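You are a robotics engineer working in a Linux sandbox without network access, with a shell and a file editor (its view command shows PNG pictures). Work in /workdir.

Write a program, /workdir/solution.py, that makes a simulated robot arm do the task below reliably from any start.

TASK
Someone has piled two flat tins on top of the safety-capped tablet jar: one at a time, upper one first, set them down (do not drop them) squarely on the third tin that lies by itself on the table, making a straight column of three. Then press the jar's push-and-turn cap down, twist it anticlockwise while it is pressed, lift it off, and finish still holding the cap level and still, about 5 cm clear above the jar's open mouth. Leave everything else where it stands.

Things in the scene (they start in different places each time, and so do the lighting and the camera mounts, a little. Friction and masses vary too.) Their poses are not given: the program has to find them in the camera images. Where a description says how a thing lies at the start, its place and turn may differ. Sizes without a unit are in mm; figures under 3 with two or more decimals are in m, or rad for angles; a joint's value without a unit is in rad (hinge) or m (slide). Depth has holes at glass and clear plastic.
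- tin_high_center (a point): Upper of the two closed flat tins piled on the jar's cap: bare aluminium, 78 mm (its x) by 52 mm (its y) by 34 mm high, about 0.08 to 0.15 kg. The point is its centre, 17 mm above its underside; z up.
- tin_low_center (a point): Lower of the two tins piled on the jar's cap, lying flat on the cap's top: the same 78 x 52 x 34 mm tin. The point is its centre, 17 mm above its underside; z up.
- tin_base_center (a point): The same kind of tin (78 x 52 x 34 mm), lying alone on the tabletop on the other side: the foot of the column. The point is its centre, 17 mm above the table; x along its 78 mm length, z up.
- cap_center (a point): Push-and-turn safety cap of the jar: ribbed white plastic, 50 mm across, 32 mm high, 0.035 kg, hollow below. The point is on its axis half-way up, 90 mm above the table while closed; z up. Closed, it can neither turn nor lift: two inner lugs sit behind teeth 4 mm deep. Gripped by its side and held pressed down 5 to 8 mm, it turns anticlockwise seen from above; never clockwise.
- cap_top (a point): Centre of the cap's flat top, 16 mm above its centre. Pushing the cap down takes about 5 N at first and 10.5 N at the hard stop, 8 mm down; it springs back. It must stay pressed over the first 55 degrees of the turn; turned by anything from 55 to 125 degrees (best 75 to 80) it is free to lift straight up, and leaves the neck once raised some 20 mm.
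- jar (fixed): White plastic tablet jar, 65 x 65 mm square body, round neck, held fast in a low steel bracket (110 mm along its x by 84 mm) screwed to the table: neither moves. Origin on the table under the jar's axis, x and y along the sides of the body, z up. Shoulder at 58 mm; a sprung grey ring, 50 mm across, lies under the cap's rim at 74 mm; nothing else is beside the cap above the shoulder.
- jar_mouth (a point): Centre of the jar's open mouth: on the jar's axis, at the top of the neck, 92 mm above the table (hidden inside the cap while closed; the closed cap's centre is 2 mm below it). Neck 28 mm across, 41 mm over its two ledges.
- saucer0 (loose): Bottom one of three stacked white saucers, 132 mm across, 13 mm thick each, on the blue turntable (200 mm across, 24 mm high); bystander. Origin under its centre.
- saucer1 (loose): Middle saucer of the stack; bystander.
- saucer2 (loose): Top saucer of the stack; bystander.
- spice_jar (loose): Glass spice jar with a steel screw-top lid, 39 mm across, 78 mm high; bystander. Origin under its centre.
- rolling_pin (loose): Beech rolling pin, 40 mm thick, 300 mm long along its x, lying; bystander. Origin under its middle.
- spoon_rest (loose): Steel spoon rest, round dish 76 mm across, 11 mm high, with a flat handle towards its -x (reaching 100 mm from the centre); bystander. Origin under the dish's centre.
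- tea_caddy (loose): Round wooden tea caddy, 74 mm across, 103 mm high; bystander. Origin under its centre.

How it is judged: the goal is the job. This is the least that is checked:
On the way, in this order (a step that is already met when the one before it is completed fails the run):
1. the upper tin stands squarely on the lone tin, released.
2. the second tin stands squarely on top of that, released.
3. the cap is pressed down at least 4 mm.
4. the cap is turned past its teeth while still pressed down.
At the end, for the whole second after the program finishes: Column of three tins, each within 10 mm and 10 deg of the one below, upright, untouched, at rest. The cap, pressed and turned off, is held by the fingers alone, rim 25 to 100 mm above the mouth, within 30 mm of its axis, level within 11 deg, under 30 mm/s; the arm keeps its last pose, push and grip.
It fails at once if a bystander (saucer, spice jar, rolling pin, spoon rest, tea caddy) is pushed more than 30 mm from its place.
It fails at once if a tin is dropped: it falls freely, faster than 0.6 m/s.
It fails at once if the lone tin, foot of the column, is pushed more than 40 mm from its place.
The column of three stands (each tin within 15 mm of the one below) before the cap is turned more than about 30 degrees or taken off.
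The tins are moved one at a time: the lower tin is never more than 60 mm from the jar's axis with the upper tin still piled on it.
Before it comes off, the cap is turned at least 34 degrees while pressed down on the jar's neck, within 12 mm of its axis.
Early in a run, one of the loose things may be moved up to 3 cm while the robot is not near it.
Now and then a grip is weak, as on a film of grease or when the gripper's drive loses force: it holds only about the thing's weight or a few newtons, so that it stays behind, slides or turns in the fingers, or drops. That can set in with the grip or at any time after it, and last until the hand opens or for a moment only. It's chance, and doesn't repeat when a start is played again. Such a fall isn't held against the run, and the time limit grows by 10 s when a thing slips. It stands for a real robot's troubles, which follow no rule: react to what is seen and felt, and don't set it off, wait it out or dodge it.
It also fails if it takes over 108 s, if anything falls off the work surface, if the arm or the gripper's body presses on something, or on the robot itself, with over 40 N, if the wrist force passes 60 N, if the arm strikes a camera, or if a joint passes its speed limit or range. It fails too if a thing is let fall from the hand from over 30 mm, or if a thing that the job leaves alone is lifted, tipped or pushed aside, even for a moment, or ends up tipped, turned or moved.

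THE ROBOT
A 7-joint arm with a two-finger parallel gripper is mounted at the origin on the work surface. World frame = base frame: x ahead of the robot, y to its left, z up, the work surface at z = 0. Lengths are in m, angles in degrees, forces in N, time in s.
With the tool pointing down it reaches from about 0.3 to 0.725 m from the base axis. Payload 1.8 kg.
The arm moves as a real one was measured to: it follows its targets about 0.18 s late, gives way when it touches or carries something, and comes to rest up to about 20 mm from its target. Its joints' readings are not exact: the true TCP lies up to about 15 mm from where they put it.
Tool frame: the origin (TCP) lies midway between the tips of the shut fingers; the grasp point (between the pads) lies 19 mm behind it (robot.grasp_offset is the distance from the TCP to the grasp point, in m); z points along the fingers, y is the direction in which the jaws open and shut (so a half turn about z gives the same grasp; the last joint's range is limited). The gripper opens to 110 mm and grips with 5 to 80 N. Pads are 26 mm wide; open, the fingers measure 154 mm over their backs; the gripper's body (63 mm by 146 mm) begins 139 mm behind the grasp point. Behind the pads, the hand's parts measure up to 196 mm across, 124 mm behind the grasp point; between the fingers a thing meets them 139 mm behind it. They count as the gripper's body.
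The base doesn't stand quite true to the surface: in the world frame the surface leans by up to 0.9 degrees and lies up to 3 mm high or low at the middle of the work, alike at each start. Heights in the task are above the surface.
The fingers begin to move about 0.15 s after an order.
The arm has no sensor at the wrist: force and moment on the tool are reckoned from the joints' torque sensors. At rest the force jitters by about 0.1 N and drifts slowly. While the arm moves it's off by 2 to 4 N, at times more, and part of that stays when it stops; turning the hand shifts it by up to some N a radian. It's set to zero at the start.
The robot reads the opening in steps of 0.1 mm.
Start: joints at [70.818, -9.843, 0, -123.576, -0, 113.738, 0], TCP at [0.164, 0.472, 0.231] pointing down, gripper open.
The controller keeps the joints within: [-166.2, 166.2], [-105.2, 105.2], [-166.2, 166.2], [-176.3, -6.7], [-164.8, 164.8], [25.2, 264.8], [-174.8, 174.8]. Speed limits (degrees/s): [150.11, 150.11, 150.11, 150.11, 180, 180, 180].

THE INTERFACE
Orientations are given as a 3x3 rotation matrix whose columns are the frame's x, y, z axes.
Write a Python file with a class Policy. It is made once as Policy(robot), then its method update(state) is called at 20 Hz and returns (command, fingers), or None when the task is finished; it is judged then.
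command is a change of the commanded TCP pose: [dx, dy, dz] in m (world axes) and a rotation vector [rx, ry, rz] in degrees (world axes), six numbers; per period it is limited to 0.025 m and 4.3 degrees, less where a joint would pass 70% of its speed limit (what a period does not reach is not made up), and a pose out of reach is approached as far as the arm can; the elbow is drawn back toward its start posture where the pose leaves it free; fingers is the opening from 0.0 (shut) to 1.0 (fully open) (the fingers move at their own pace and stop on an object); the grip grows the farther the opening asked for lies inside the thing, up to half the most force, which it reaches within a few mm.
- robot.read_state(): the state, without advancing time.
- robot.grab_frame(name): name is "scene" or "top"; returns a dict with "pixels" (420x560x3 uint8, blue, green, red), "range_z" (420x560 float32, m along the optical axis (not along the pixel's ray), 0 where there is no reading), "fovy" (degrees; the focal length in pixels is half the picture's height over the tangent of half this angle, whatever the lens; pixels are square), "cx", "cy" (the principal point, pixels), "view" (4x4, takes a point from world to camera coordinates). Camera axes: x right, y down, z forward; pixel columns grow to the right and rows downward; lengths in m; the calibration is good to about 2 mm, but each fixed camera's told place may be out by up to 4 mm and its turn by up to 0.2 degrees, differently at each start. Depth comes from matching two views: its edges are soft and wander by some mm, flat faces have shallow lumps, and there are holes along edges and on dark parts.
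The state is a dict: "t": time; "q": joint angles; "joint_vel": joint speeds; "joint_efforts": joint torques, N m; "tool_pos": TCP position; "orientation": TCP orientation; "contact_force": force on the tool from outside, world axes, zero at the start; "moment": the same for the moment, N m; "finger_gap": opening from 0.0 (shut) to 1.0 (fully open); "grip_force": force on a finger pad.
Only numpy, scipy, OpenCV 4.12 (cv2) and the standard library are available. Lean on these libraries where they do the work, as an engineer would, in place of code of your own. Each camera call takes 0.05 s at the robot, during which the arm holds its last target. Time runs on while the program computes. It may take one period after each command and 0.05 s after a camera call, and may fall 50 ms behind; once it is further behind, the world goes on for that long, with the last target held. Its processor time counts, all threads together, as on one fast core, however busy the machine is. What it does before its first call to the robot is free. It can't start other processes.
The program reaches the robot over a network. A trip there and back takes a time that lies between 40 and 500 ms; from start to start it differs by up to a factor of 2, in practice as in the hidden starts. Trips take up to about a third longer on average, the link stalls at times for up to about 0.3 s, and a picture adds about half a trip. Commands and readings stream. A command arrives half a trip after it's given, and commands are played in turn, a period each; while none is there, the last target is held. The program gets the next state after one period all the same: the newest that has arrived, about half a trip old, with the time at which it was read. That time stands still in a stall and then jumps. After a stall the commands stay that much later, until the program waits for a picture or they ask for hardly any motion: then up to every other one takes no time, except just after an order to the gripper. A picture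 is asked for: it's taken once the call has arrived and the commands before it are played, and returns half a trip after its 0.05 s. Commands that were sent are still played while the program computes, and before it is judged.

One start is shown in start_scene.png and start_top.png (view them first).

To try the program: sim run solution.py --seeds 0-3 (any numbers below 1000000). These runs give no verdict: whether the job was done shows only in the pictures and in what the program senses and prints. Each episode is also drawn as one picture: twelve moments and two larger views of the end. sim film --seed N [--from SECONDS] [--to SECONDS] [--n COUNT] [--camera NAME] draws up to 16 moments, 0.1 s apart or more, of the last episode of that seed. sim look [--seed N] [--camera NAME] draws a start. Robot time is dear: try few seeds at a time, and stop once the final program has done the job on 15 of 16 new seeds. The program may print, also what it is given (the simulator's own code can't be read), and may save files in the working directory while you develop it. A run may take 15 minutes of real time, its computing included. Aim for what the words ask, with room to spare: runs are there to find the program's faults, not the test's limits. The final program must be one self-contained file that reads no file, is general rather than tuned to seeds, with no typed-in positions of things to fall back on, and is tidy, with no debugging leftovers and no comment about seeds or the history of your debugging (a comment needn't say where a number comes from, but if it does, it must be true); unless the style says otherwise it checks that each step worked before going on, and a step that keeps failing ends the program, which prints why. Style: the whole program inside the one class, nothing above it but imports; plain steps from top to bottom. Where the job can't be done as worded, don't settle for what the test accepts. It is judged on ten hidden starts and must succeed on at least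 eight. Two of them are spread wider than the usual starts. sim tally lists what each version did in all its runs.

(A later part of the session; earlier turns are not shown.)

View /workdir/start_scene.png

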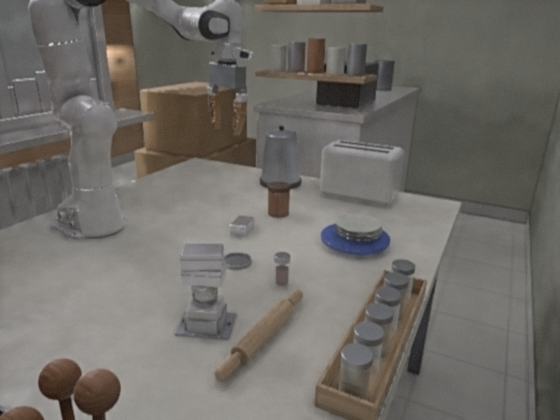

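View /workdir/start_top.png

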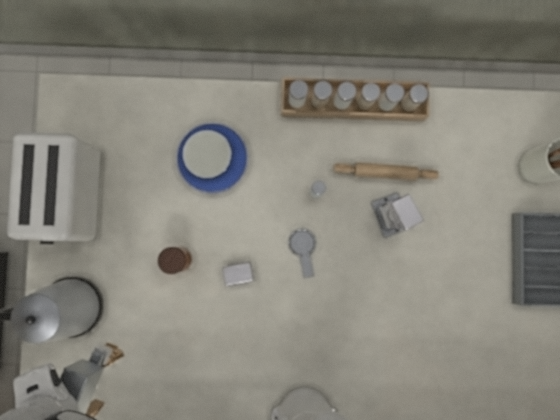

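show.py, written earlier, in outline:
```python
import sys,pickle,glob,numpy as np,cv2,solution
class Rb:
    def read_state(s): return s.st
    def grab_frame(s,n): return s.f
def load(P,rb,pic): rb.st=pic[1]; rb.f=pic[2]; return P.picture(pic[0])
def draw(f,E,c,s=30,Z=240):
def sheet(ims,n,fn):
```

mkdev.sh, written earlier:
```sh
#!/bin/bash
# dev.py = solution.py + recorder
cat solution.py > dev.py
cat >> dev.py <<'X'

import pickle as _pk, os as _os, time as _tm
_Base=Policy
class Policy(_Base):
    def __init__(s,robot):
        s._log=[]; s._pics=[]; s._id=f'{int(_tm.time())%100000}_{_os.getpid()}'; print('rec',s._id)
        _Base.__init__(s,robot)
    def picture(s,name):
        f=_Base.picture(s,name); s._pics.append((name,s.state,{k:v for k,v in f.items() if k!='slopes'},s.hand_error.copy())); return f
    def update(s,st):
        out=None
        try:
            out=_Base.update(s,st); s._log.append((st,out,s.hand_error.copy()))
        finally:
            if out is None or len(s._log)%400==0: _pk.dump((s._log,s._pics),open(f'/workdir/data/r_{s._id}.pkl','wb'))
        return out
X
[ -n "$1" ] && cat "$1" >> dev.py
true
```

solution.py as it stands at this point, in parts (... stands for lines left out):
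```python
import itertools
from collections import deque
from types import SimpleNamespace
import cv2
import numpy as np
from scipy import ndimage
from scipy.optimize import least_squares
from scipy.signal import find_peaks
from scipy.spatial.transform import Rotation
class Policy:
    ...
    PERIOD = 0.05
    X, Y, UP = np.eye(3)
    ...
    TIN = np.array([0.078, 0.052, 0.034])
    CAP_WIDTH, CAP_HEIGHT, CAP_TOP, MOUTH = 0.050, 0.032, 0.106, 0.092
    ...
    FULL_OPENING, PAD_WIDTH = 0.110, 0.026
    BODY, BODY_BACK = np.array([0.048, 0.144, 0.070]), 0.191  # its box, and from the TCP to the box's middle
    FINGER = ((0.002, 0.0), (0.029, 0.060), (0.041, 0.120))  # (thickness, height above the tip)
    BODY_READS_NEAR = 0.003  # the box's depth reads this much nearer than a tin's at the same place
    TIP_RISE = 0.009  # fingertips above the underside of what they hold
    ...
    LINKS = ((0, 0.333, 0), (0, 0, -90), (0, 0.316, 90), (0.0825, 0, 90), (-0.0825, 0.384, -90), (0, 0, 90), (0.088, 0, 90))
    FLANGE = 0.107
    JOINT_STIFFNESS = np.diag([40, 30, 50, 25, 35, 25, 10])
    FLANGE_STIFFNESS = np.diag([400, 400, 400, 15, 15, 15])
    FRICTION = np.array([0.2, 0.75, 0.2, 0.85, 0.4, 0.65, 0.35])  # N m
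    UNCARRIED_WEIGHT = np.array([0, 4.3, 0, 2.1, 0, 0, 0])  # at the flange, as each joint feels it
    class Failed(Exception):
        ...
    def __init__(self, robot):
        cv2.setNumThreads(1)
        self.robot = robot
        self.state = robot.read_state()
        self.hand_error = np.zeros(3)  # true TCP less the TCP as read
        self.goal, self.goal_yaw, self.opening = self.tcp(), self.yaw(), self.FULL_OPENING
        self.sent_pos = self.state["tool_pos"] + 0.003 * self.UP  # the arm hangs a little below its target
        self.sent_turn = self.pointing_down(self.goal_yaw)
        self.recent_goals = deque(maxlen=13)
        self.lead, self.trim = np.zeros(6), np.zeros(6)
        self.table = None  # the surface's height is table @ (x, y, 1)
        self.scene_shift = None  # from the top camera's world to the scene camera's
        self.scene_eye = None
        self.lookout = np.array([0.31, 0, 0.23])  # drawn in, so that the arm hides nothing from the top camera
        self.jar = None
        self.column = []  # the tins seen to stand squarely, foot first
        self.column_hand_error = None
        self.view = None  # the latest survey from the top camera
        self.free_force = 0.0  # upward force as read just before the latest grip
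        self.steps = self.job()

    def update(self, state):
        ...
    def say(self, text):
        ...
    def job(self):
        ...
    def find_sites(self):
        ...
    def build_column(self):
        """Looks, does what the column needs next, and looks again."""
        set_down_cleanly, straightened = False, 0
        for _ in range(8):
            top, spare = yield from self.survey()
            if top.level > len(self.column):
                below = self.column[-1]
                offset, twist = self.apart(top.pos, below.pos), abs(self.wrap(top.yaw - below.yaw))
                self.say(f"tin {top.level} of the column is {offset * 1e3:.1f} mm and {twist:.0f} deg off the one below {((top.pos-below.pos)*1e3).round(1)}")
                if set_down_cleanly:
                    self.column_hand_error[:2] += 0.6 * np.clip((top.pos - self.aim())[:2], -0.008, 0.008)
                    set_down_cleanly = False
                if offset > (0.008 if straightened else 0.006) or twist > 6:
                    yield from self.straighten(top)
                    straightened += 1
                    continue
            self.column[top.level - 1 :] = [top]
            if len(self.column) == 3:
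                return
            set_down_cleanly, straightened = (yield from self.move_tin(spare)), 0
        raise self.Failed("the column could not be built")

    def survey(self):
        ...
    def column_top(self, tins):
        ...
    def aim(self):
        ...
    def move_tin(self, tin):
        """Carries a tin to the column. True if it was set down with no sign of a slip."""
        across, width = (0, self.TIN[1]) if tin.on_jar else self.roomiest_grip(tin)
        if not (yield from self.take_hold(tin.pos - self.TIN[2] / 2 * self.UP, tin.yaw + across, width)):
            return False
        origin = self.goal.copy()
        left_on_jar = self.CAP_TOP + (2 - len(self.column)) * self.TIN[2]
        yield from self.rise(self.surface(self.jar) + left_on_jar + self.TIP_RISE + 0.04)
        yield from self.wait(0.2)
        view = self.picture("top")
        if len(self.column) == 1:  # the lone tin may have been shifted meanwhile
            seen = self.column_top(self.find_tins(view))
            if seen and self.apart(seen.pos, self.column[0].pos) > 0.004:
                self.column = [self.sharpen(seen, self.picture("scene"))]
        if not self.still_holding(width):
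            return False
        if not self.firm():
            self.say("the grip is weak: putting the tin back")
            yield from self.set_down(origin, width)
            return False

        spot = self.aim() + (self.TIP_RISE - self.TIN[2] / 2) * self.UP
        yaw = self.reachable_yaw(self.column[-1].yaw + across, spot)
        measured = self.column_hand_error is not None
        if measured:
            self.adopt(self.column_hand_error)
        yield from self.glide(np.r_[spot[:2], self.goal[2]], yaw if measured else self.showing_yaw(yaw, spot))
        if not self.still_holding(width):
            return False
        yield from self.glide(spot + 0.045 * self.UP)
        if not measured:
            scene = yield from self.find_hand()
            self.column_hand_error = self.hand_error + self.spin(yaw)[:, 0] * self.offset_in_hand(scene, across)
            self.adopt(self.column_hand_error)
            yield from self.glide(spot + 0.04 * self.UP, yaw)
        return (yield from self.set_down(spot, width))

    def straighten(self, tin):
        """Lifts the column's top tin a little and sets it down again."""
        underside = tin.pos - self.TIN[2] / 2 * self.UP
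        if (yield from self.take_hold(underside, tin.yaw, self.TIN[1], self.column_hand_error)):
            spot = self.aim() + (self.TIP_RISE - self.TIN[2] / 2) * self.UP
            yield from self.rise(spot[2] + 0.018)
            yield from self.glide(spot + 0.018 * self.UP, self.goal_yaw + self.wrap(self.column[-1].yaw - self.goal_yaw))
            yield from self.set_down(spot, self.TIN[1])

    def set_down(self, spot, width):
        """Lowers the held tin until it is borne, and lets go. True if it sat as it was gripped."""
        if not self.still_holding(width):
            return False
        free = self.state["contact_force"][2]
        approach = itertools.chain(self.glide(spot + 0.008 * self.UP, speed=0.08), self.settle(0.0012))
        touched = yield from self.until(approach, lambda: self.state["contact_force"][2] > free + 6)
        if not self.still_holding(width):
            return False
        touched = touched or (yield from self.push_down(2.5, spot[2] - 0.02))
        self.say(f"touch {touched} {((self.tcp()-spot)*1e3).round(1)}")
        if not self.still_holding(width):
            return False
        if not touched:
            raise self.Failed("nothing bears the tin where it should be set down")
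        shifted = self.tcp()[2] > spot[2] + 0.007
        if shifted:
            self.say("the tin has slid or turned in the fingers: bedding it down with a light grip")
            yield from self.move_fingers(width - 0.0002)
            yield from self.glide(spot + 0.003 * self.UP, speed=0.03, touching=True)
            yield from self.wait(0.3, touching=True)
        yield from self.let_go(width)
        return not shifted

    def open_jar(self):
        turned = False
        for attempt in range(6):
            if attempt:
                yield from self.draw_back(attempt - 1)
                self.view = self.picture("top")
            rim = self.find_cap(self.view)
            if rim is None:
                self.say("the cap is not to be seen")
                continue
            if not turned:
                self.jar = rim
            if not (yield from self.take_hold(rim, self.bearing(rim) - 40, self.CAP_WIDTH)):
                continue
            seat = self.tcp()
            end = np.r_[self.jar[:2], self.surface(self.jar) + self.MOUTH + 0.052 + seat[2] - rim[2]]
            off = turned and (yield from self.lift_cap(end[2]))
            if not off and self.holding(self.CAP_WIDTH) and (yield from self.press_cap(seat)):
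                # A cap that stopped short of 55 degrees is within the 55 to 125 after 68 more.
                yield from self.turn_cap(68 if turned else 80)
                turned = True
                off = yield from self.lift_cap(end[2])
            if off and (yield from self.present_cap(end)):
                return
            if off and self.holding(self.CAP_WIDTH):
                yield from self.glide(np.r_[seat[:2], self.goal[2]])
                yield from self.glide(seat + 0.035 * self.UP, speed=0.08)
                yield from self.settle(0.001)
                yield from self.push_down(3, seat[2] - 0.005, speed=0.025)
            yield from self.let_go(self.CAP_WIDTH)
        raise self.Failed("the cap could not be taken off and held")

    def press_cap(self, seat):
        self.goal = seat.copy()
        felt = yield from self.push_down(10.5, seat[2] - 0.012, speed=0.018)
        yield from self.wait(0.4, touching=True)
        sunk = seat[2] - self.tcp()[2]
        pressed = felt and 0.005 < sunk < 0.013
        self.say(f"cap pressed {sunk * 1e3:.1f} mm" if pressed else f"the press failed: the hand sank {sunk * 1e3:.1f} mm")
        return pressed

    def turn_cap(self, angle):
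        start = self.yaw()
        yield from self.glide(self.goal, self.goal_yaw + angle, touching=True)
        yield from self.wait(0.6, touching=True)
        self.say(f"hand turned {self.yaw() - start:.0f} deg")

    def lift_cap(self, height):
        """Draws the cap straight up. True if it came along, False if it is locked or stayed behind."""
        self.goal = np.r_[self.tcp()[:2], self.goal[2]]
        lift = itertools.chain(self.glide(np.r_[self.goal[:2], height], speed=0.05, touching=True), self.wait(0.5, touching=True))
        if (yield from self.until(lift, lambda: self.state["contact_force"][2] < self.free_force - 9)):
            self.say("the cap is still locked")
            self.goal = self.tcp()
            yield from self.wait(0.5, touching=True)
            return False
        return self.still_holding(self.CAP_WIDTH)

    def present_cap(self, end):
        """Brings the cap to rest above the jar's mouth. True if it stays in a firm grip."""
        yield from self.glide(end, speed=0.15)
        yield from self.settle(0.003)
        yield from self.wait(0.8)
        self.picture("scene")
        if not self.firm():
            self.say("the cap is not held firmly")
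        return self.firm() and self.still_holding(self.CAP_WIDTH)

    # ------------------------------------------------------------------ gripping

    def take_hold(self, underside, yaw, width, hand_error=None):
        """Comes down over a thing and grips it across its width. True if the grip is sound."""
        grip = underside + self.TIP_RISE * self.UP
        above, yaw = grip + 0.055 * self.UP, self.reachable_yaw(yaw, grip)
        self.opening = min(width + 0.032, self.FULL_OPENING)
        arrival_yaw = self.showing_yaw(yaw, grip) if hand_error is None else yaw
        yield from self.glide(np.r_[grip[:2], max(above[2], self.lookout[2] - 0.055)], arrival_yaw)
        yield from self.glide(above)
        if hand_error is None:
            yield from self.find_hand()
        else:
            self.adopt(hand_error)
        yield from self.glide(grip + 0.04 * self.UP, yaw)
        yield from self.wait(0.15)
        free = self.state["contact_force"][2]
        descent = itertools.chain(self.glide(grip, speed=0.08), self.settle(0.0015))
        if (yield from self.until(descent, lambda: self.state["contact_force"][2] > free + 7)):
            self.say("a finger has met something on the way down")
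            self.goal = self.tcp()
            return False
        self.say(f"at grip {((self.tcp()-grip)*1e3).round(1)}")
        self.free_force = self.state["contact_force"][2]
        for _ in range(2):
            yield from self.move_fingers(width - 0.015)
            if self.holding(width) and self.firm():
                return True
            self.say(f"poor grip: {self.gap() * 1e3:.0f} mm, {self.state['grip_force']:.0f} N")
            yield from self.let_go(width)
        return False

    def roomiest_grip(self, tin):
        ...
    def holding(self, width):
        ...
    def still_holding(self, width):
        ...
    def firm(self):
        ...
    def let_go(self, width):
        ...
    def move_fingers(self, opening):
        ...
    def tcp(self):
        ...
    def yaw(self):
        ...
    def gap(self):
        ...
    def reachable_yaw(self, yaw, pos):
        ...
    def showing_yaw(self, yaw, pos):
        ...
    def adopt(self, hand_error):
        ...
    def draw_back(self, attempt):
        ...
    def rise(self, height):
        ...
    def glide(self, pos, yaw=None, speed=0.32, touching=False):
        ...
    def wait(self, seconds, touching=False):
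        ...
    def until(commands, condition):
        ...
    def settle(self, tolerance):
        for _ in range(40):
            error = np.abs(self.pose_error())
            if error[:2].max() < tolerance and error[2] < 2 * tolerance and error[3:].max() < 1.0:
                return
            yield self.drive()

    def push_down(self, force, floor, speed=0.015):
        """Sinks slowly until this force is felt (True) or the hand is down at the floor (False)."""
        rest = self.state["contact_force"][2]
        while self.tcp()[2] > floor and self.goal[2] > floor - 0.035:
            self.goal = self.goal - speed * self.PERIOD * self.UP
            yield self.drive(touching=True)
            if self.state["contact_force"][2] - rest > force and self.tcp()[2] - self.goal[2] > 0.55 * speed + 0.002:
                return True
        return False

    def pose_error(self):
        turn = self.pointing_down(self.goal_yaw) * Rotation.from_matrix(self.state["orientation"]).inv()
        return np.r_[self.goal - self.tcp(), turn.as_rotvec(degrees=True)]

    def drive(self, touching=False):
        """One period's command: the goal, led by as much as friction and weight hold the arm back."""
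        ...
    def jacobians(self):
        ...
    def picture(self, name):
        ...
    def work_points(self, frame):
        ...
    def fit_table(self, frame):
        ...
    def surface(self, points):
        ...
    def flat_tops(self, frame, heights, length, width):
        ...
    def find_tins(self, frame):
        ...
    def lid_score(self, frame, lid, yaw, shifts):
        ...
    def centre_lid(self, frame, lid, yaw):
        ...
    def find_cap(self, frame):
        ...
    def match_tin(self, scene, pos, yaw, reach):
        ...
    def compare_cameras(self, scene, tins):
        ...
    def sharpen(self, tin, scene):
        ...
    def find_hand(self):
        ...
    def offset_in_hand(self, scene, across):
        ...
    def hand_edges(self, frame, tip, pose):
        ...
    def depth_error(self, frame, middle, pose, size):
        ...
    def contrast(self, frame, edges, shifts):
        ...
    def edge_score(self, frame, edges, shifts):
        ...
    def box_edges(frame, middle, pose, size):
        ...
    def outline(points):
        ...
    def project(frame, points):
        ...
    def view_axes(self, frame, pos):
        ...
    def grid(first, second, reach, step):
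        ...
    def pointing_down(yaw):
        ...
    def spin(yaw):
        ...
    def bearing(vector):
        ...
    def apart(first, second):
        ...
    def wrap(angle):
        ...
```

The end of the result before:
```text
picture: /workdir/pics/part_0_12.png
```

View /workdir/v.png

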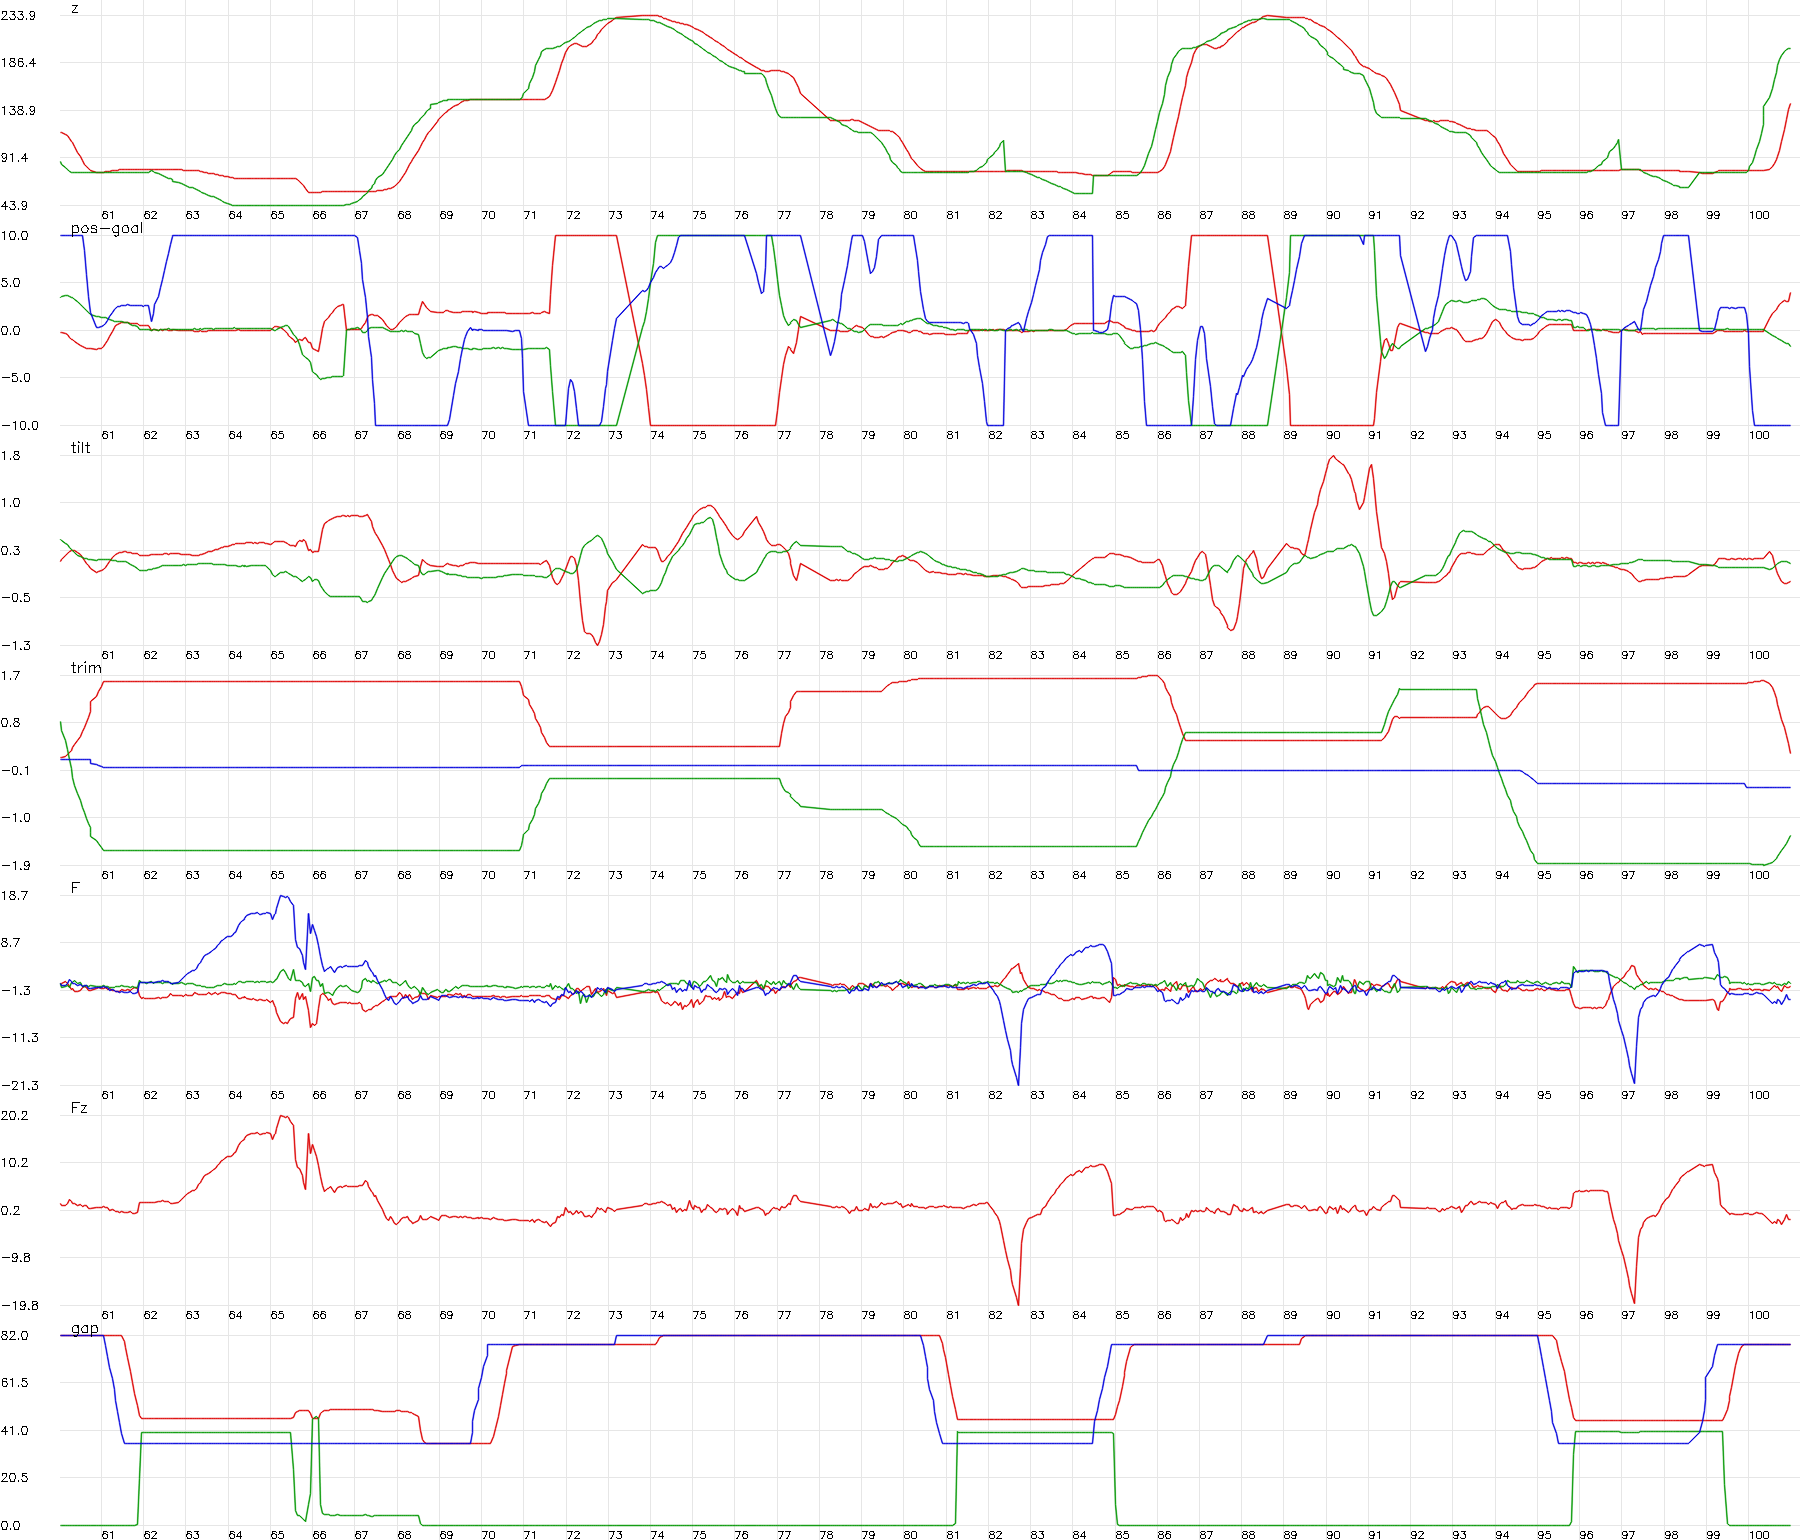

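```bash
cd /workdir; cp solution.py v3.py; python3 - <<'E'
s=open('solution.py').read()
def cut(a,b,new):
    global s
    i=s.index(a); j=s.index(b,i); s=s[:i]+new+s[j:]
def rep(a,b):
    global s
    assert s.count(a)==1,(a,s.count(a)); s=s.replace(a,b)
rep("        self.column_hand_error = None\n","        self.column_hand_error = None  # hand_error for the latest set-down on the column\n        self.landing_error = np.zeros(3)  # how far set-downs are seen to land from their aim\n")
rep("""                    self.column_hand_error[:2] += 0.6 * np.clip((top.pos - self.aim())[:2], -0.008, 0.008)
""","""                    learned = 0.5 * np.clip(top.pos - self.aim(), -0.008, 0.008) * (1, 1, 0)
                    self.landing_error += learned
                    self.column_hand_error += learned
""")
cut('''        yield from self.wait(0.2)
        view = self.picture("top")''',"    def straighten",'''        yield from self.wait(0.2)
        view = self.picture("top")
        if len(self.column) == 1:  # the lone tin may have been shifted meanwhile
            seen = self.column_top(self.find_tins(view))
            if seen and self.apart(seen.pos, self.column[0].pos) > 0.004:
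                self.column = [self.sharpen(seen, self.picture("scene"))]
        if not self.still_holding(width):
            return False
        if not self.firm():
            self.say("the grip is weak: putting the tin back")
            yield from self.set_down(origin, width)
            return False

        spot = self.aim() + (self.TIP_RISE - self.TIN[2] / 2) * self.UP
        yaw = self.reachable_yaw(self.column[-1].yaw + across, spot)
        yield from self.glide(np.r_[spot[:2], self.goal[2]], self.showing_yaw(yaw, spot))
        if not self.still_holding(width):
            return False
        yield from self.glide(spot + 0.045 * self.UP)
        scene = yield from self.find_hand()
        if not self.still_holding(width):
            return False
        in_hand = self.spin(yaw)[:, 0] * self.offset_in_hand(scene, across)
        self.column_hand_error = self.hand_error + in_hand + self.landing_error
        self.adopt(self.column_hand_error)
        yield from self.glide(spot + 0.04 * self.UP, yaw)
        return (yield from self.set_down(spot, width))

''')
rep("""        free = self.state["contact_force"][2]
        approach = itertools.chain(self.glide(spot + 0.008 * self.UP, speed=0.08), self.settle(0.0012))
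        touched = yield from self.until(approach, lambda: self.state["contact_force"][2] > free + 6)
        if not self.still_holding(width):
            return False
        touched = touched or (yield from self.push_down(2.5, spot[2] - 0.02))
""","""        self.zero_force()
        approach = itertools.chain(self.glide(spot + 0.008 * self.UP, speed=0.08), self.settle(0.0012))
        touched = yield from self.until(approach, lambda: self.push() > 6)
        if not touched and self.holding(width):
            self.zero_force()
            touched = yield from self.until(self.sink(spot[2] - 0.02, 0.015), self.borne)
""")
cut("    def open_jar","    # ------------------------------------------------------------------ gripping",'''    def open_jar(self):
        """Grips, presses, turns and lifts the cap; after a slip it lets go and begins again."""
        turned = False
        for attempt in range(5):
            rim = yield from self.locate_cap(look_again=attempt > 0)
            if not turned:
                self.jar = rim
            if not (yield from self.take_hold(rim, self.bearing(rim) - 40, self.CAP_WIDTH)):
                continue
            seat = self.tcp()
            end = np.r_[self.jar[:2], self.surface(self.jar) + self.MOUTH + 0.052 + seat[2] - rim[2]]
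            outcome = (yield from self.lift_cap(end)) if turned else "locked"
            if outcome == "locked" and (yield from self.press_cap(seat)):
                # A cap that stopped short of 55 degrees is within the 55 to 125 after 68 more.
                angle, turned = 68 if turned else 80, True
                if (yield from self.turn_cap(angle)):
                    outcome = yield from self.lift_cap(end)
            if outcome == "held":
                return
            yield from self.let_go(self.CAP_WIDTH)
        raise self.Failed("the cap could not be taken off and held")

    def locate_cap(self, look_again):
        for attempt in range(3):
            if look_again or attempt:
                yield from self.draw_back(attempt)
                self.view = self.picture("top")
            rim = self.find_cap(self.view)
            if rim is not None:
                return rim
        raise self.Failed("the cap is not to be seen upright, on the jar or on the table")

    def press_cap(self, seat):
        """Pushes the cap down onto its stop. True if it went down as far as a cap should."""
        self.goal = seat.copy()
        sunk = lambda: seat[2] - self.tcp()[2]
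        at_stop = lambda: self.push() > (11.5 if sunk() > 0.006 else 20)
        felt = yield from self.until(self.sink(seat[2] - 0.012, 0.018), at_stop)
        yield from self.wait(0.4, touching=True)
        pressed = felt and 0.005 < sunk() < 0.013 and self.firm()
        self.say(f"cap pressed {sunk() * 1e3:.1f} mm" if pressed else f"the press failed: the hand sank {sunk() * 1e3:.1f} mm")
        return pressed

    def turn_cap(self, angle):
        """Turns the pressed cap anticlockwise. True if grip and press lasted through the turn."""
        start_yaw, start_height = self.yaw(), self.tcp()[2]
        yield from self.glide(self.goal, self.goal_yaw + angle, touching=True)
        yield from self.wait(0.6, touching=True)
        turn = self.yaw() - start_yaw
        sound = self.firm() and abs(self.tcp()[2] - start_height) < 0.004 and turn > angle - 10
        self.say(f"cap turned {turn:.0f} deg" if sound else "the grip gave way in the turn")
        return sound

    def lift_cap(self, end):
        """Draws the cap off and holds it still at end. Returns "held", "locked" or "slipped"."""
        seat = self.tcp()
        self.goal = np.r_[seat[:2], self.goal[2]]
        lift = itertools.chain(
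            self.glide(np.r_[seat[:2], end[2]], speed=0.05, touching=True),
            self.glide(end, speed=0.15) if self.apart(seat, end) > 0.008 else (),
            self.settle(0.003),
            self.wait(0.5),
        )
        if not (yield from self.until(lift, lambda: self.push() < -9 or not self.firm())):
            return "held"
        self.goal = np.r_[self.goal[:2], self.tcp()[2]]
        if self.firm():
            self.say("the cap is still locked")
            yield from self.wait(0.5, touching=True)
            return "locked"
        if self.still_holding(self.CAP_WIDTH):
            self.say("the grip is weak: putting the cap back")
            yield from self.glide(np.r_[seat[:2], self.goal[2]], speed=0.15)
            yield from self.glide(np.r_[seat[:2], min(self.goal[2], seat[2] + 0.035)], speed=0.08)
            yield from self.settle(0.001)
            self.zero_force()
            yield from self.until(self.sink(seat[2], 0.025), lambda: self.borne() or not self.holding(self.CAP_WIDTH))
        return "slipped"

''')
rep("""        free = self.state["contact_force"][2]
        descent""","""        self.zero_force()
        descent""")
rep('lambda: self.state["contact_force"][2] > free + 7','lambda: self.push() > 7')
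rep("""        self.free_force = self.state["contact_force"][2]
        for _ in range(2):""","""        self.zero_force()
        for _ in range(3):""")
rep("  # upward force as read just before the latest grip","  # upward force as last read with the hand free")
cut("    def push_down","    def pose_error",'''    def sink(self, floor, speed):
        """Lowers the goal steadily until the hand is at the floor height, or is plainly held up."""
        while self.tcp()[2] > floor and self.goal[2] > floor - 0.04:
            self.goal = self.goal - speed * self.PERIOD * self.UP
            yield self.drive(touching=True)

    def zero_force(self):
        self.free_force = self.state["contact_force"][2]

    def push(self):
        """How hard the hand pushes down on something."""
        return self.state["contact_force"][2] - self.free_force

    def borne(self):
        """True if a sinking hand is held up: it feels a force and has fallen behind its goal."""
        return self.push() > 2.5 and self.tcp()[2] - self.goal[2] > 0.0105

''')
open('solution.py','w').write(s)
E
cat > inj.tpl <<'E'

_Rec=Policy
class Policy(_Rec):
    def __init__(s,r):
        s._until=-1; s._done=set(); s._phase=None; s._fake=False; _Rec.__init__(s,r)
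    def _fire(s,k,d,o):
        if k not in s._done: s._done.add(k); s._until=s.state['t']+d; s._o=o; s.say('INJECT '+k)
    def lift_cap(s,e):
        s._phase='lift'; s._e=e; r=yield from _Rec.lift_cap(s,e); s._phase=None; s.say(f'lift -> {r} z={s.tcp()[2]-s.surface(s.jar):.4f}'); return r
    def let_go(s,w):
        s._fake=False; yield from _Rec.let_go(s,w)
    def turn_cap(s,a):
        s._y0=s.goal_yaw; s._phase='turn'; r=yield from _Rec.turn_cap(s,a); s._phase=None; return r
    def update(s,st):
        if 'weak' in CAP and s._phase=='lift' and 'w' not in s._done and s.tcp()[2]>s._e[2]-.004: s._done.add('w'); s._fake=True; s.say('INJECT weak')
        if s._fake: st=dict(st,grip_force=10.)
        out=_Rec.update(s,st)
        if out is None: return None
        if len(s.column)==LEVEL and s.opening<.045 and s.apart(s.goal,s.jar)>SHARE*s.apart(s.column[0].pos,s.jar): s._fire('tindrop',.5,.058)
        if 'turn' in CAP and s._phase=='turn' and s.goal_yaw>s._y0+25: s._fire('turnslip',.4,.0495)
        return (out[0],s._o/.11) if st['t']<s._until else out
E
mk(){ (echo "LEVEL=$2;SHARE=$3;CAP='$4'"; cat inj.tpl) > inj.py; ./mkdev.sh inj.py; cp dev.py dev_$1.py; }
mk a 9 0.5 "turn weak"; mk b 1 0.93 weak
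sim run dev_a.py --seeds 13-14; sim run dev_b.py --seeds 15-16
```

```text
seed 13: ran (96.11 s, 2.44 s of it while the program computed)
  peaks (forces smoothed over 0.04 s; joint_speed as a share of its limit): {'wrist_N': 21.9, 'joint_speed': 0.46}
  printed:
    rec 26882_31702
      0.8 s  cameras [ 0.7 -5.4 -3.6] [-0.4 -0.6 -1.  -0.4  0.5  2.4  0.3]
      5.5 s  hand [-2.9  8.7 -0.3] 0.0 5.24
      7.4 s  at grip [-0.3  0.4  2.6]
     13.1 s  hand [-12.1   2.4  -1. ] 2.0 4.25
     13.1 s  in hand [ 2.5 -0.  -7. ]
     17.4 s  touch True [ 0.7 -0.2  1.3]
     22.2 s  tin 2 of the column is 6.1 mm and 6 deg off the one below [ 6.1  0.  34. ]
     26.6 s  at grip [-1.4 -0.4  2.2]
     30.7 s  touch True [0.7 0.8 3. ]
     35.2 s  tin 2 of the column is 2.8 mm and 1 deg off the one below [ 2.5  1.3 34. ]
     38.2 s  hand [-3.   8.8 -0.6] 0.0 5.24
     40.3 s  at grip [-1.2  1.5  0.3]
     45.6 s  hand [-9.9  2.5  0.1] 1.5 4.49
     45.6 s  in hand [ 1.   0.  -3.5]
     49.2 s  touch True [ 1.7 -0.   2.9]
     53.5 s  tin 3 of the column is 1.3 mm and 3 deg off the one below [-1.1  0.7 34. ]
     56.1 s  hand [-2.2  7.9  2.5] 0.0 5.69
     58.8 s  at grip [-1.4  0.6  0.7]
     62.0 s  cap pressed 8.3 mm
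     62.6 s  INJECT turnslip
     64.2 s  the grip gave way in the turn
     72.5 s  hand [-2.3  8.6  1.1] -0.5 5.60
     75.1 s  at grip [-1.5  0.4  0.2]
     78.1 s  INJECT weak
     78.2 s  the grip is weak: putting the cap back
     81.9 s  lift -> slipped z=0.0834
     88.2 s  hand [-2.1  9.1  2.6] -0.5 5.66
     90.9 s  at grip [-1.5  0.2  1.2]
     94.4 s  lift -> held z=0.1550
     94.4 s  done: the column stands and the cap is held above the jar
seed 14: ran (93.38 s, 2.23 s of it while the program computed)
  peaks (forces smoothed over 0.04 s; joint_speed as a share of its limit): {'wrist_N': 22.83, 'joint_speed': 0.5}
  printed:
    rec 26882_31703
      0.8 s  cameras [-0.6 -8.   2.8] [-0.1 -4.4  0.6  0.2  4.  -0.1  1.1]
      5.8 s  hand [-1.3 13.2 -4.6] -0.5 4.94
      7.7 s  at grip [-1.1 -0.   0.5]
     13.5 s  hand [-10.7   7.7  -3.6] 2.0 4.25
     13.5 s  in hand [ 4. -0. -1.]
     16.1 s  touch True [-0.   0.5  4. ]
     21.1 s  tin 2 of the column is 2.4 mm and 2 deg off the one below [ 1.2 -2.1 34. ]
     23.4 s  hand [-0.3 12.8 -3.5] -1.0 5.09
     25.8 s  at grip [-1.4  0.7 -0.3]
     31.2 s  hand [-10.    8.8  -1.4] 1.5 3.92
     31.2 s  in hand [ 4.5 -0.   0.5]
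     33.9 s  touch True [ 0.7 -0.6  6.2]
     38.7 s  tin 3 of the column is 2.5 mm and 2 deg off the one below [ 0.2  2.5 34. ]
     43.1 s  hand [ 0.3 12.7 -1.9] -0.5 5.19
     45.4 s  at grip [-1.3  0.9  2.7]
     48.9 s  cap pressed 8.4 mm
     49.5 s  INJECT turnslip
     51.2 s  the grip gave way in the turn
     59.1 s  hand [-0.5 12.  -1.9] -0.5 5.19
     61.2 s  at grip [-1.3  0.8  2.1]
     64.3 s  INJECT weak
     64.4 s  the grip is weak: putting the cap back
     68.3 s  lift -> slipped z=0.0861
     74.5 s  hand [-0.7 13.  -2.3] -0.5 5.25
     77.1 s  at grip [-1.4  1.1  0.5]
     78.9 s  the grip is weak: putting the cap back
     79.4 s  lift -> slipped z=0.0972
     85.7 s  hand [-0.3 13.3 -1.7] -1.0 5.26
     88.3 s  at grip [-1.5  0.6  0.3]
     91.9 s  lift -> held z=0.1564
     91.9 s  done: the column stands and the cap is held above the jar
seed 13 drawn, picture: /workdir/pics/film_27_13.png
seed 14 drawn, picture: /workdir/pics/film_27_14.png
2 run
seed 15: ran (100.51 s, 3.19 s of it while the program computed)
  peaks (forces smoothed over 0.04 s; joint_speed as a share of its limit): {'wrist_N': 21.31, 'joint_speed': 0.46}
  printed:
    rec 27013_2333
      0.8 s  cameras [ 3.5 -6.4 -2.8] [-0.6  0.5  1.1 -2.6 -0.2  0.4  2.1]
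      6.6 s  hand [-9.9  2.5  2. ] 2.0 5.07
     10.0 s  at grip [ 0.  -1.5  0.8]
     12.3 s  it has slipped out of the fingers
     18.1 s  hand [-9.7  1.9  1.7] 2.0 4.97
     20.0 s  at grip [-0.7  0.7  1.2]
     24.2 s  INJECT tindrop
     26.0 s  hand [-2.5  9.7  1.3] 0.0 5.27
     26.0 s  it has slipped out of the fingers
     31.9 s  hand [-5.4  7.4  1.3] 0.0 5.69
     34.1 s  at grip [-1.3  0.6 -0.5]
     39.7 s  hand [-4.  11.8 -2.5] -0.5 5.08
     39.7 s  in hand [ 0.   0.  -2.5]
     43.3 s  touch True [ 1.2 -0.6 -1.5]
     47.6 s  tin 2 of the column is 2.7 mm and 3 deg off the one below [ 2.6  0.4 34. ]
     50.5 s  hand [-9.2  3.4  1.6] 1.0 4.90
     52.9 s  at grip [-1.2 -0.4  1.6]
     58.8 s  hand [-2.1 10.8  0.7] -0.5 5.32
     58.8 s  in hand [-0.5 -0.  -3. ]
     62.6 s  touch True [1.2 0.5 0.6]
     66.8 s  tin 3 of the column is 2.1 mm and 4 deg off the one below [ 0.5  2.  34. ]
     70.1 s  hand [-10.5   4.    1.7] 1.5 4.88
     73.3 s  at grip [-0.3 -0.9  2.9]
     77.3 s  cap pressed 11.1 mm
     79.6 s  cap turned 79 deg
     82.5 s  INJECT weak
     82.6 s  the grip is weak: putting the cap back
     85.7 s  lift -> slipped z=0.1048
     93.2 s  hand [-11.8   4.8  -0.9] 2.0 4.97
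     95.2 s  at grip [-1.1 -1.4  0.8]
     98.8 s  lift -> held z=0.1547
     98.8 s  done: the column stands and the cap is held above the jar
seed 16: ran (85.65 s, 2.52 s of it while the program computed)
  peaks (forces smoothed over 0.04 s; joint_speed as a share of its limit): {'wrist_N': 20.81, 'joint_speed': 0.49}
  printed:
    rec 27013_2334
      0.8 s  cameras [ 4.4  5.2 -1.7] [-0.2  1.4  0.4 -1.7 -1.5 -0.4  0.2]
      5.9 s  hand [-2.9  6.1 -5. ] -0.5 4.97
      7.7 s  at grip [-0.9  0.6  2.3]
     11.6 s  INJECT tindrop
     13.4 s  hand [-12.6   0.6  -7.1] 1.5 4.76
     13.4 s  it has slipped out of the fingers
     20.7 s  hand [-13.2  -1.5  -8.4] 1.0 4.55
     23.4 s  at grip [-1.2 -0.4  1.1]
     29.3 s  hand [-13.3  -1.3  -7.5] 1.5 4.49
     29.3 s  in hand [-3.5  0.   5.5]
     31.3 s  touch True [-2.  -1.7  9. ]
     31.3 s  the tin has slid or turned in the fingers: bedding it down with a light grip
     37.0 s  tin 2 of the column is 3.8 mm and 5 deg off the one below [ 2.7  2.7 33.9]
     40.2 s  hand [-4.3  6.2 -4.7] -0.5 4.96
     42.0 s  at grip [-1.2  0.8  2.3]
     47.5 s  hand [-10.9   0.5  -4.4] 1.0 4.32
     47.5 s  in hand [ 2.5 -0.  -2.5]
     51.2 s  touch True [ 1.6 -0.5  3. ]
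     55.4 s  tin 3 of the column is 2.3 mm and 2 deg off the one below [ 2.3  0.5 34. ]
     58.2 s  hand [-3.1  5.6 -4.4] -0.5 5.47
     60.4 s  at grip [-1.4  1.4  0.8]
     63.8 s  cap pressed 8.5 mm
     66.0 s  cap turned 79 deg
     68.6 s  INJECT weak
     68.7 s  the grip is weak: putting the cap back
     71.4 s  lift -> slipped z=0.1007
     78.8 s  hand [-1.7  5.7 -4.4] -1.0 5.29
     80.6 s  at grip [-0.5  1.4  2.4]
     84.1 s  lift -> held z=0.1552
     84.1 s  done: the column stands and the cap is held above the jar
seed 15 drawn, picture: /workdir/pics/film_29_15.png
seed 16 drawn, picture: /workdir/pics/film_29_16.png
2 run
```

```bash
cd /workdir; cat > yaw.py <<'E'
from show import *
np.set_printoptions(precision=1,suppress=True,linewidth=190)
solution.Policy.say=lambda *a:None
corners = np.array([[-1, -1, 0], [1, -1, 0], [1, 1, 0], [-1, 1, 0], [-1, -1, 0]])
def ring(P,f,lid,yaw,S,grow): return P.edge_score(f,P.outline(corners*(P.TIN+grow)/2@P.spin(yaw).T+lid),S)
def tensor(P,f,lid,yaw):
    T=P.spin(yaw); G=P.grid(P.X,P.Y,.046,.001); d=abs(G[:,:2])-P.TIN[:2]/2
    k=((abs(d[:,1]+.002)<.006)&(d[:,0]<-.007))|((abs(d[:,0]+.002)<.006)&(d[:,1]<-.007)); W=G[k]@T.T+lid
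    px=P.project(f,W)[0][None]; gx,gy=(cv2.remap(s,px,None,cv2.INTER_LINEAR)[0].mean(-1) for s in f.slopes)
    u=P.project(f,np.array([lid,lid+T[:,0]*.02]))[0]; a0=np.arctan2(*(u[1]-u[0])[::-1]); z=(gx+1j*gy); z=(z/abs(z))**4*abs(z)**1.5
    return -np.degrees(np.angle(z.sum()*np.exp(-4j*a0))/4)
rows=[]
for p in sorted(glob.glob('data/r_*')):
    log,pics,rb,P=replay(p); foot=P.column[0]; last=None; log=[l for l in log if l[1] is not None]
    rel=[(b[0]['t'],P.bearing(a[0]['orientation'][:,0])) for a,b in zip(log,log[1:]) if a[0]['finger_gap']<.49<=b[0]['finger_gap'] and P.apart(a[0]['tool_pos'],foot.pos)<.04 and a[0]['tool_pos'][2]<.1]
    for t0,y in rel:
        ks=[i for i,x in enumerate(pics[:-1]) if x[0]=='top' and x[1]['t']>t0]
        if not ks: continue
        f=load(P,rb,pics[ks[0]]); g=load(P,rb,pics[ks[0]+1]); t=P.column_top(P.find_tins(f))
        if t is None or abs(P.wrap(t.yaw-y))>15: continue
        A=np.arange(-9,9.1,.5); lid=t.pos+[0,0,.017]; S=P.grid(P.X,P.Y,.003,.001); ac,up,al=P.view_axes(g,t.pos); S2=P.grid(ac,up,.005,.001)
        r={k:np.array([ring(P,f,lid,t.yaw+a,S,k*1e-3) for a in A]) for k in(-5,-2,1)}
        sc=np.array([P.edge_score(g,P.box_edges(g,t.pos+P.scene_shift,P.spin(t.yaw+a),P.TIN),S2).max() for a in A])
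        two=(r[-5]+r[1]).max(1)/2
        V=[0,A[two.argmax()],A[r[-2].max(1).argmax()],A[sc.argmax()],A[(sc+two).argmax()],tensor(P,f,lid,t.yaw)]
        rows.append(P.wrap(t.yaw+np.array(V)-y)); print(p[7:-4],round(t0),rows[-1])
X=np.array(rows); print(X.mean(0),X.std(0),abs(X).max(0))
E
python3 yaw.py
```

```text
24581_6234 26 [-0.9 -0.9 -0.9  3.1 -0.4 -0.9]
24581_6234 51 [-1.2 -1.7 -1.7 -3.2 -2.7 -2.1]
24581_6235 23 [ 0.  -1.  -1.   2.5  2.   1.3]
24581_6235 48 [-2.  -2.5 -3.   1.5  1.5 -1.7]
24581_6237 24 [ 1.4  0.9  0.4 -0.1 -0.1 -0.5]
24581_6237 48 [-0.6 -1.1 -0.1 -0.1 -0.1  0.6]
25318_9725 18 [ 3.2  3.7  3.7 -4.8  0.7  4.2]
25318_9725 33 [ 1.   1.5  1.  -4.   0.5 -2. ]
25318_9725 47 [ 0.8  0.8  0.3 -4.7 -4.7  2.1]
25318_9725 60 [-0.2 -0.2 -1.7  0.3  0.3 -1.4]
25318_9725 73 [ 2.   0.5 -0.  -5.  -4.5  2.7]
25318_9725 87 [-1.2 -0.7 -0.7 -4.2  0.3 -1.7]
25318_9725 104 [2.1 1.6 1.1 1.6 1.6 1.8]
25318_9726 18 [3.  3.  3.  1.5 3.  2.8]
25318_9726 37 [ 0.2 -1.8 -0.8  0.7  0.2 -0.4]
25319_9724 17 [ 0.2  0.2 -1.8 -1.3 -1.3 -1.7]
25319_9724 34 [-2.8 -2.3 -3.3 -2.8 -2.8 -4. ]
26035_13702 18 [3.9 3.4 3.9 0.9 1.4 2.5]
26035_13702 32 [ 2.   1.5  1.5 -4.5 -0.   1.4]
26035_13702 48 [-0.1 -0.6 -0.1 -1.6 -1.1 -0.3]
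26035_13705 19 [0.1 1.1 1.1 0.1 0.1 0.5]
26035_13705 33 [-2.   0.  -1.  -2.5 -2.   0.4]
26035_13705 52 [-0.2 -0.7 -0.2  0.8 -1.2 -1.9]
26035_13706 18 [ 0.7  0.2  0.7  0.2  0.2 -2.3]
26035_13706 31 [-1.2 -0.7 -0.7  0.3 -0.2 -2.4]
26035_13706 47 [ 0.9  0.9  1.4  0.9  0.9 -0.8]
26035_13707 16 [-0.1 -0.6 -2.6  0.9  0.4 -1.1]
26035_13707 34 [ 1.   0.5 -3.  -0.  -0.  -1.1]
26248_19593 17 [1.1 2.1 2.1 0.6 0.6 2.1]
26248_19593 33 [-1.  -0.5 -0.5 -0.5 -0.5 -0. ]
26248_19594 18 [-1.8 -1.3 -1.3 -1.8 -1.8  0.4]
26248_19594 36 [-2.  -3.  -2.5 -2.5 -2.5  1.6]
26248_19595 31 [-3.  -1.  -1.5 -0.5 -1.  -1.3]
26248_19595 50 [ 1.  -0.5 -2.5 -3.  -1.  -1. ]
26248_19596 19 [ -2.7   1.3  -3.2 -10.7  -4.2  -1. ]
26248_19596 38 [ 1.1  0.6  1.1  4.1 -1.9 -0.7]
26425_26204 32 [-0.8  0.7  0.7 -2.3 -1.3  1.1]
26425_26204 50 [-1.1 -0.1  0.4  0.4  0.4 -0.8]
26518_27851 21 [-3.7  0.8  1.8 -4.7 -1.7 -2.7]
26518_27851 52 [ 3.  -1.5 -1.5  3.5  2.   0. ]
26695_29476 42 [ 2.1  2.6  0.6 -6.9  2.1  2.5]
26695_29476 59 [ 1.1  1.1 -0.4  1.1  1.1  0. ]
26882_31702 18 [ -5.7  -5.2  -5.2 -10.2  -4.2  -2.6]
26882_31702 31 [ -1.1  -0.6  -0.6 -10.1   0.9   3. ]
26882_31702 50 [-3.1 -2.6 -2.6 -9.1 -0.6  0.7]
26882_31703 17 [1.9 2.4 1.9 3.4 2.4 1.2]
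26882_31703 35 [ 2.5  2.5  2.   2.   2.  -0.7]
27013_2333 44 [-3.2 -2.7 -1.7  0.3  0.3 -1.6]
27013_2333 63 [-4.  -2.5 -2.5  3.5  1.5 -3.4]
27013_2334 33 [-4.9 -4.9 -5.9 -4.4 -4.4 -1.9]
27013_2334 52 [-1.6 -1.1 -3.6 -2.6 -2.6 -0.8]
[-0.3 -0.2 -0.6 -1.4 -0.4 -0.2] [2.1 1.9 2.1 3.6 1.9 1.8] [ 5.7  5.2  5.9 10.7  4.7  4.2]
```

```bash
cd /workdir; cat > fp.py <<'E'
from show import *
from scipy import ndimage
np.set_printoptions(precision=2,suppress=True,linewidth=190)
solution.Policy.say=lambda *a:None
T=[];F=[];C=[]
for p in sorted(glob.glob('data/r_*')):
    log,pics,rb,P=replay(p); foot=P.column[0]
    for x in pics:
        if x[0]!='top' or x[1]['grip_force']>1: continue
        f=load(P,rb,x); pts,us=P.work_points(f); ab=pts[...,2]-P.surface(pts)
        tint=cv2.blur(f.pixels,(3,3))/f.pixels[us&(ab<.01)].mean(0); us&=np.ptp(tint,axis=2)<.13*tint.max(2)
        for h in(.034,.068,.102,.14,.174):
            l,n=ndimage.label(ndimage.binary_opening(us&(abs(ab-h)<.014),np.ones((4,4))))
            for i,w in enumerate(ndimage.find_objects(l),1):
                k=l[w]==i; q=pts[w][k]; m,sd,_=cv2.minAreaRect(q[:,:2].astype('f4')); m=np.r_[m,0]
                if not(.04<max(sd)<.125 and .025<min(sd)<.085): continue
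                px=(np.linalg.norm(q.mean(0)-f.eye)/f.focal)**2; r=[h*1e3,max(sd)*1e3,min(sd)*1e3,len(q)*px/sd[0]/sd[1],np.median(ab[w][k]-h)*1e3,np.std(ab[w][k])*1e3,m[0],m[1],np.hypot(*m[:2])]
                if P.apart(m,foot.pos)<.02 or (P.apart(m,P.jar)<.02 and h>.12): T.append(r)
                elif P.apart(m,P.jar)<.02 and h==.102: C.append(r)
                elif max(sd)>.052 and min(sd)>.03: F.append((p[7:-4],round(x[1]['t']),np.array(r)))
for X in(T,C): X=np.array(X); print(len(X)); print(np.percentile(X,[0,2,50,98,100],axis=0))
print(len(F))
for f in F[::max(1,len(F)//60)]: print(*f)
E
python3 fp.py
```

```text
200
[[ 34.    64.87  41.61   0.79  -3.86   2.8    0.39  -0.29   0.42]
 [ 34.    66.89  44.14   0.83  -3.51   2.96   0.39  -0.29   0.42]
 [102.    76.25  50.95   0.91  -1.48   3.82   0.53   0.08   0.55]
 [174.    84.02  60.42   1.07   1.28   4.81   0.66   0.32   0.71]
 [174.    84.76  61.75   1.1    1.88   5.28   0.66   0.32   0.71]]
34
[[102.    42.62  38.66   0.86  -3.56   4.03   0.39  -0.3    0.43]
 [102.    42.96  39.5    0.86  -2.86   4.09   0.39  -0.29   0.46]
 [102.    46.92  43.61   0.91   1.49   4.91   0.51  -0.16   0.54]
 [102.    57.48  48.37   1.05   3.57   5.87   0.6    0.32   0.69]
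 [102.    57.84  48.84   1.07   3.69   5.95   0.6    0.32   0.69]]
251
24581_6234 0 [140.   115.68  32.59   0.72   0.13   7.77   0.31   0.62   0.69]
24581_6234 31 [140.   117.14  32.44   0.69   0.52   8.02   0.3    0.62   0.69]
24581_6235 0 [174.   109.1   40.13   0.63  -0.2    7.98   0.3    0.62   0.69]
24581_6235 53 [174.   110.69  39.45   0.61   0.03   8.03   0.3    0.63   0.69]
24581_6237 0 [174.   107.22  34.63   0.63   0.53   7.79   0.3    0.62   0.69]
24581_6237 29 [102.   104.98  31.78   0.53  -0.14   7.74   0.3    0.61   0.68]
24581_6237 54 [ 68.   124.01  83.62   0.87  -5.22   2.56   0.72   0.23   0.76]
25318_9725 4 [174.   114.67  42.68   0.6    0.34   8.2    0.3    0.62   0.69]
25318_9725 50 [174.   110.13  38.02   0.57   0.34   7.98   0.3    0.63   0.69]
25318_9725 107 [174.   107.67  31.91   0.75   0.39   7.96   0.3    0.62   0.69]
25318_9726 3 [174.   108.07  33.54   0.68   0.47   7.79   0.3    0.61   0.68]
25319_9724 0 [ 68.   118.06  54.19   0.79  -6.06   2.36   0.73   0.26   0.77]
25319_9724 3 [174.   102.35  33.07   0.64   0.38   8.05   0.3    0.62   0.69]
25319_9724 37 [ 68.   115.37  56.78   0.8   -6.27   2.42   0.72   0.26   0.77]
26035_13702 4 [102.   117.06  32.5    0.62  -0.44   7.78   0.3    0.61   0.68]
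26035_13702 51 [174.   113.24  38.57   0.64   0.66   7.86   0.3    0.62   0.69]
26035_13705 4 [140.   115.09  32.07   0.69  -0.79   7.9    0.3    0.61   0.68]
26035_13705 36 [140.   114.79  33.45   0.59  -0.05   8.     0.31   0.61   0.69]
26035_13706 0 [174.    70.89  32.9    1.07   4.06   5.87   0.49   0.61   0.78]
26035_13706 3 [174.   117.48  36.01   0.67  -0.94   8.02   0.29   0.62   0.69]
26035_13706 21 [174.   112.43  38.62   0.65   0.32   7.99   0.3    0.62   0.69]
26035_13706 51 [174.    68.26  30.59   1.12   3.12   5.69   0.49   0.61   0.78]
26035_13707 0 [174.    89.97  31.99   1.07   4.18   7.57   0.49   0.61   0.78]
26035_13707 20 [174.    86.46  34.49   0.99   4.82   6.97   0.49   0.61   0.78]
26035_13707 37 [174.   111.37  39.4    0.67  -2.01   7.98   0.29   0.62   0.69]
26248_19593 0 [174.   117.63  37.73   0.67  -0.76   7.91   0.29   0.62   0.69]
26248_19593 21 [140.   119.69  36.72   0.7    0.39   7.83   0.3    0.62   0.69]
26248_19593 36 [174.   121.3   33.38   0.67  -1.87   8.09   0.3    0.62   0.69]
26248_19594 4 [140.   114.73  36.21   0.59   0.75   8.04   0.3    0.61   0.69]
26248_19594 22 [174.   100.53  31.17   0.72  -0.63   8.13   0.3    0.61   0.68]
26248_19594 55 [ 34.   115.45  30.97   0.64  -3.57   8.     0.32   0.6    0.68]
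26248_19595 4 [140.   119.08  36.82   0.72  -0.79   7.97   0.3    0.62   0.68]
26248_19596 3 [ 34.   111.33  37.8    0.58  -2.81   7.86   0.3    0.6    0.67]
26248_19596 41 [140.   117.86  37.79   0.6    0.14   7.94   0.3    0.62   0.69]
26425_26204 3 [140.   122.13  37.78   0.7    0.86   7.85   0.3    0.62   0.68]
26425_26204 18 [140.   116.34  38.63   0.68   1.35   7.92   0.31   0.61   0.69]
26425_26204 72 [ 34.   110.24  32.83   0.62  -2.59   8.4    0.31   0.6    0.68]
26425_26204 74 [68.   64.32 56.89  0.85  3.25  8.57  0.54  0.08  0.55]
26425_26204 75 [68.   59.33 57.98  0.71  2.78  8.4   0.54  0.09  0.55]
26425_26204 78 [68.   57.95 54.3   0.84  3.95  7.56  0.54  0.09  0.55]
26518_27851 24 [140.   107.46  30.53   0.75  -0.23   8.2    0.3    0.62   0.69]
26518_27851 55 [ 34.   105.35  31.58   0.72  -3.02   8.38   0.29   0.6    0.67]
26518_27851 74 [ 68.   124.79  80.83   0.85  -4.6    2.71   0.69   0.31   0.76]
26695_29476 0 [ 68.   118.06  54.19   0.79  -6.06   2.36   0.73   0.26   0.77]
26695_29476 3 [102.   118.57  30.71   0.63  -0.98   8.     0.3    0.61   0.68]
26695_29476 14 [ 68.   117.89  55.31   0.79  -5.89   2.4    0.73   0.26   0.77]
26695_29476 27 [140.   108.55  30.6    0.71  -0.05   8.01   0.29   0.6    0.67]
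26695_29476 46 [174.    68.23  31.27   1.08   3.03   7.37   0.49   0.61   0.78]
26695_29476 62 [174.   105.81  32.15   0.65  -0.28   8.07   0.3    0.62   0.69]
26882_31702 3 [174.   117.46  41.99   0.56  -1.54   8.02   0.3    0.62   0.69]
26882_31702 53 [174.   111.31  41.23   0.61  -0.81   8.08   0.3    0.62   0.69]
26882_31703 0 [ 68.   117.92  36.22   0.54  -0.15   7.9    0.3    0.61   0.68]
26882_31703 21 [174.   120.99  40.73   0.66  -0.29   8.02   0.29   0.62   0.69]
26882_31703 55 [ 34.   122.26  34.47   0.6   -2.91   7.75   0.29   0.6    0.67]
27013_2333 0 [ 34.   120.08  33.31   0.62  -2.09   7.84   0.31   0.61   0.68]
27013_2333 3 [174.    63.7   32.33   1.08   5.57   6.6    0.49   0.62   0.78]
27013_2333 12 [174.   112.46  37.99   0.54  -0.54   7.84   0.28   0.62   0.68]
27013_2333 29 [ 34.   124.41  43.95   0.52  -3.03   8.25   0.3    0.6    0.67]
27013_2333 47 [174.    63.26  31.51   1.04   3.57   6.68   0.49   0.62   0.78]
27013_2333 90 [140.   111.52  31.65   0.61   0.54   7.87   0.3    0.61   0.68]
27013_2334 3 [174.   110.17  40.66   0.62   0.23   7.95   0.3    0.62   0.68]
27013_2334 16 [174.   114.02  42.93   0.63   0.64   7.99   0.29   0.62   0.68]
27013_2334 75 [140.   123.22  37.77   0.54   0.69   7.98   0.3    0.61   0.68]
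```

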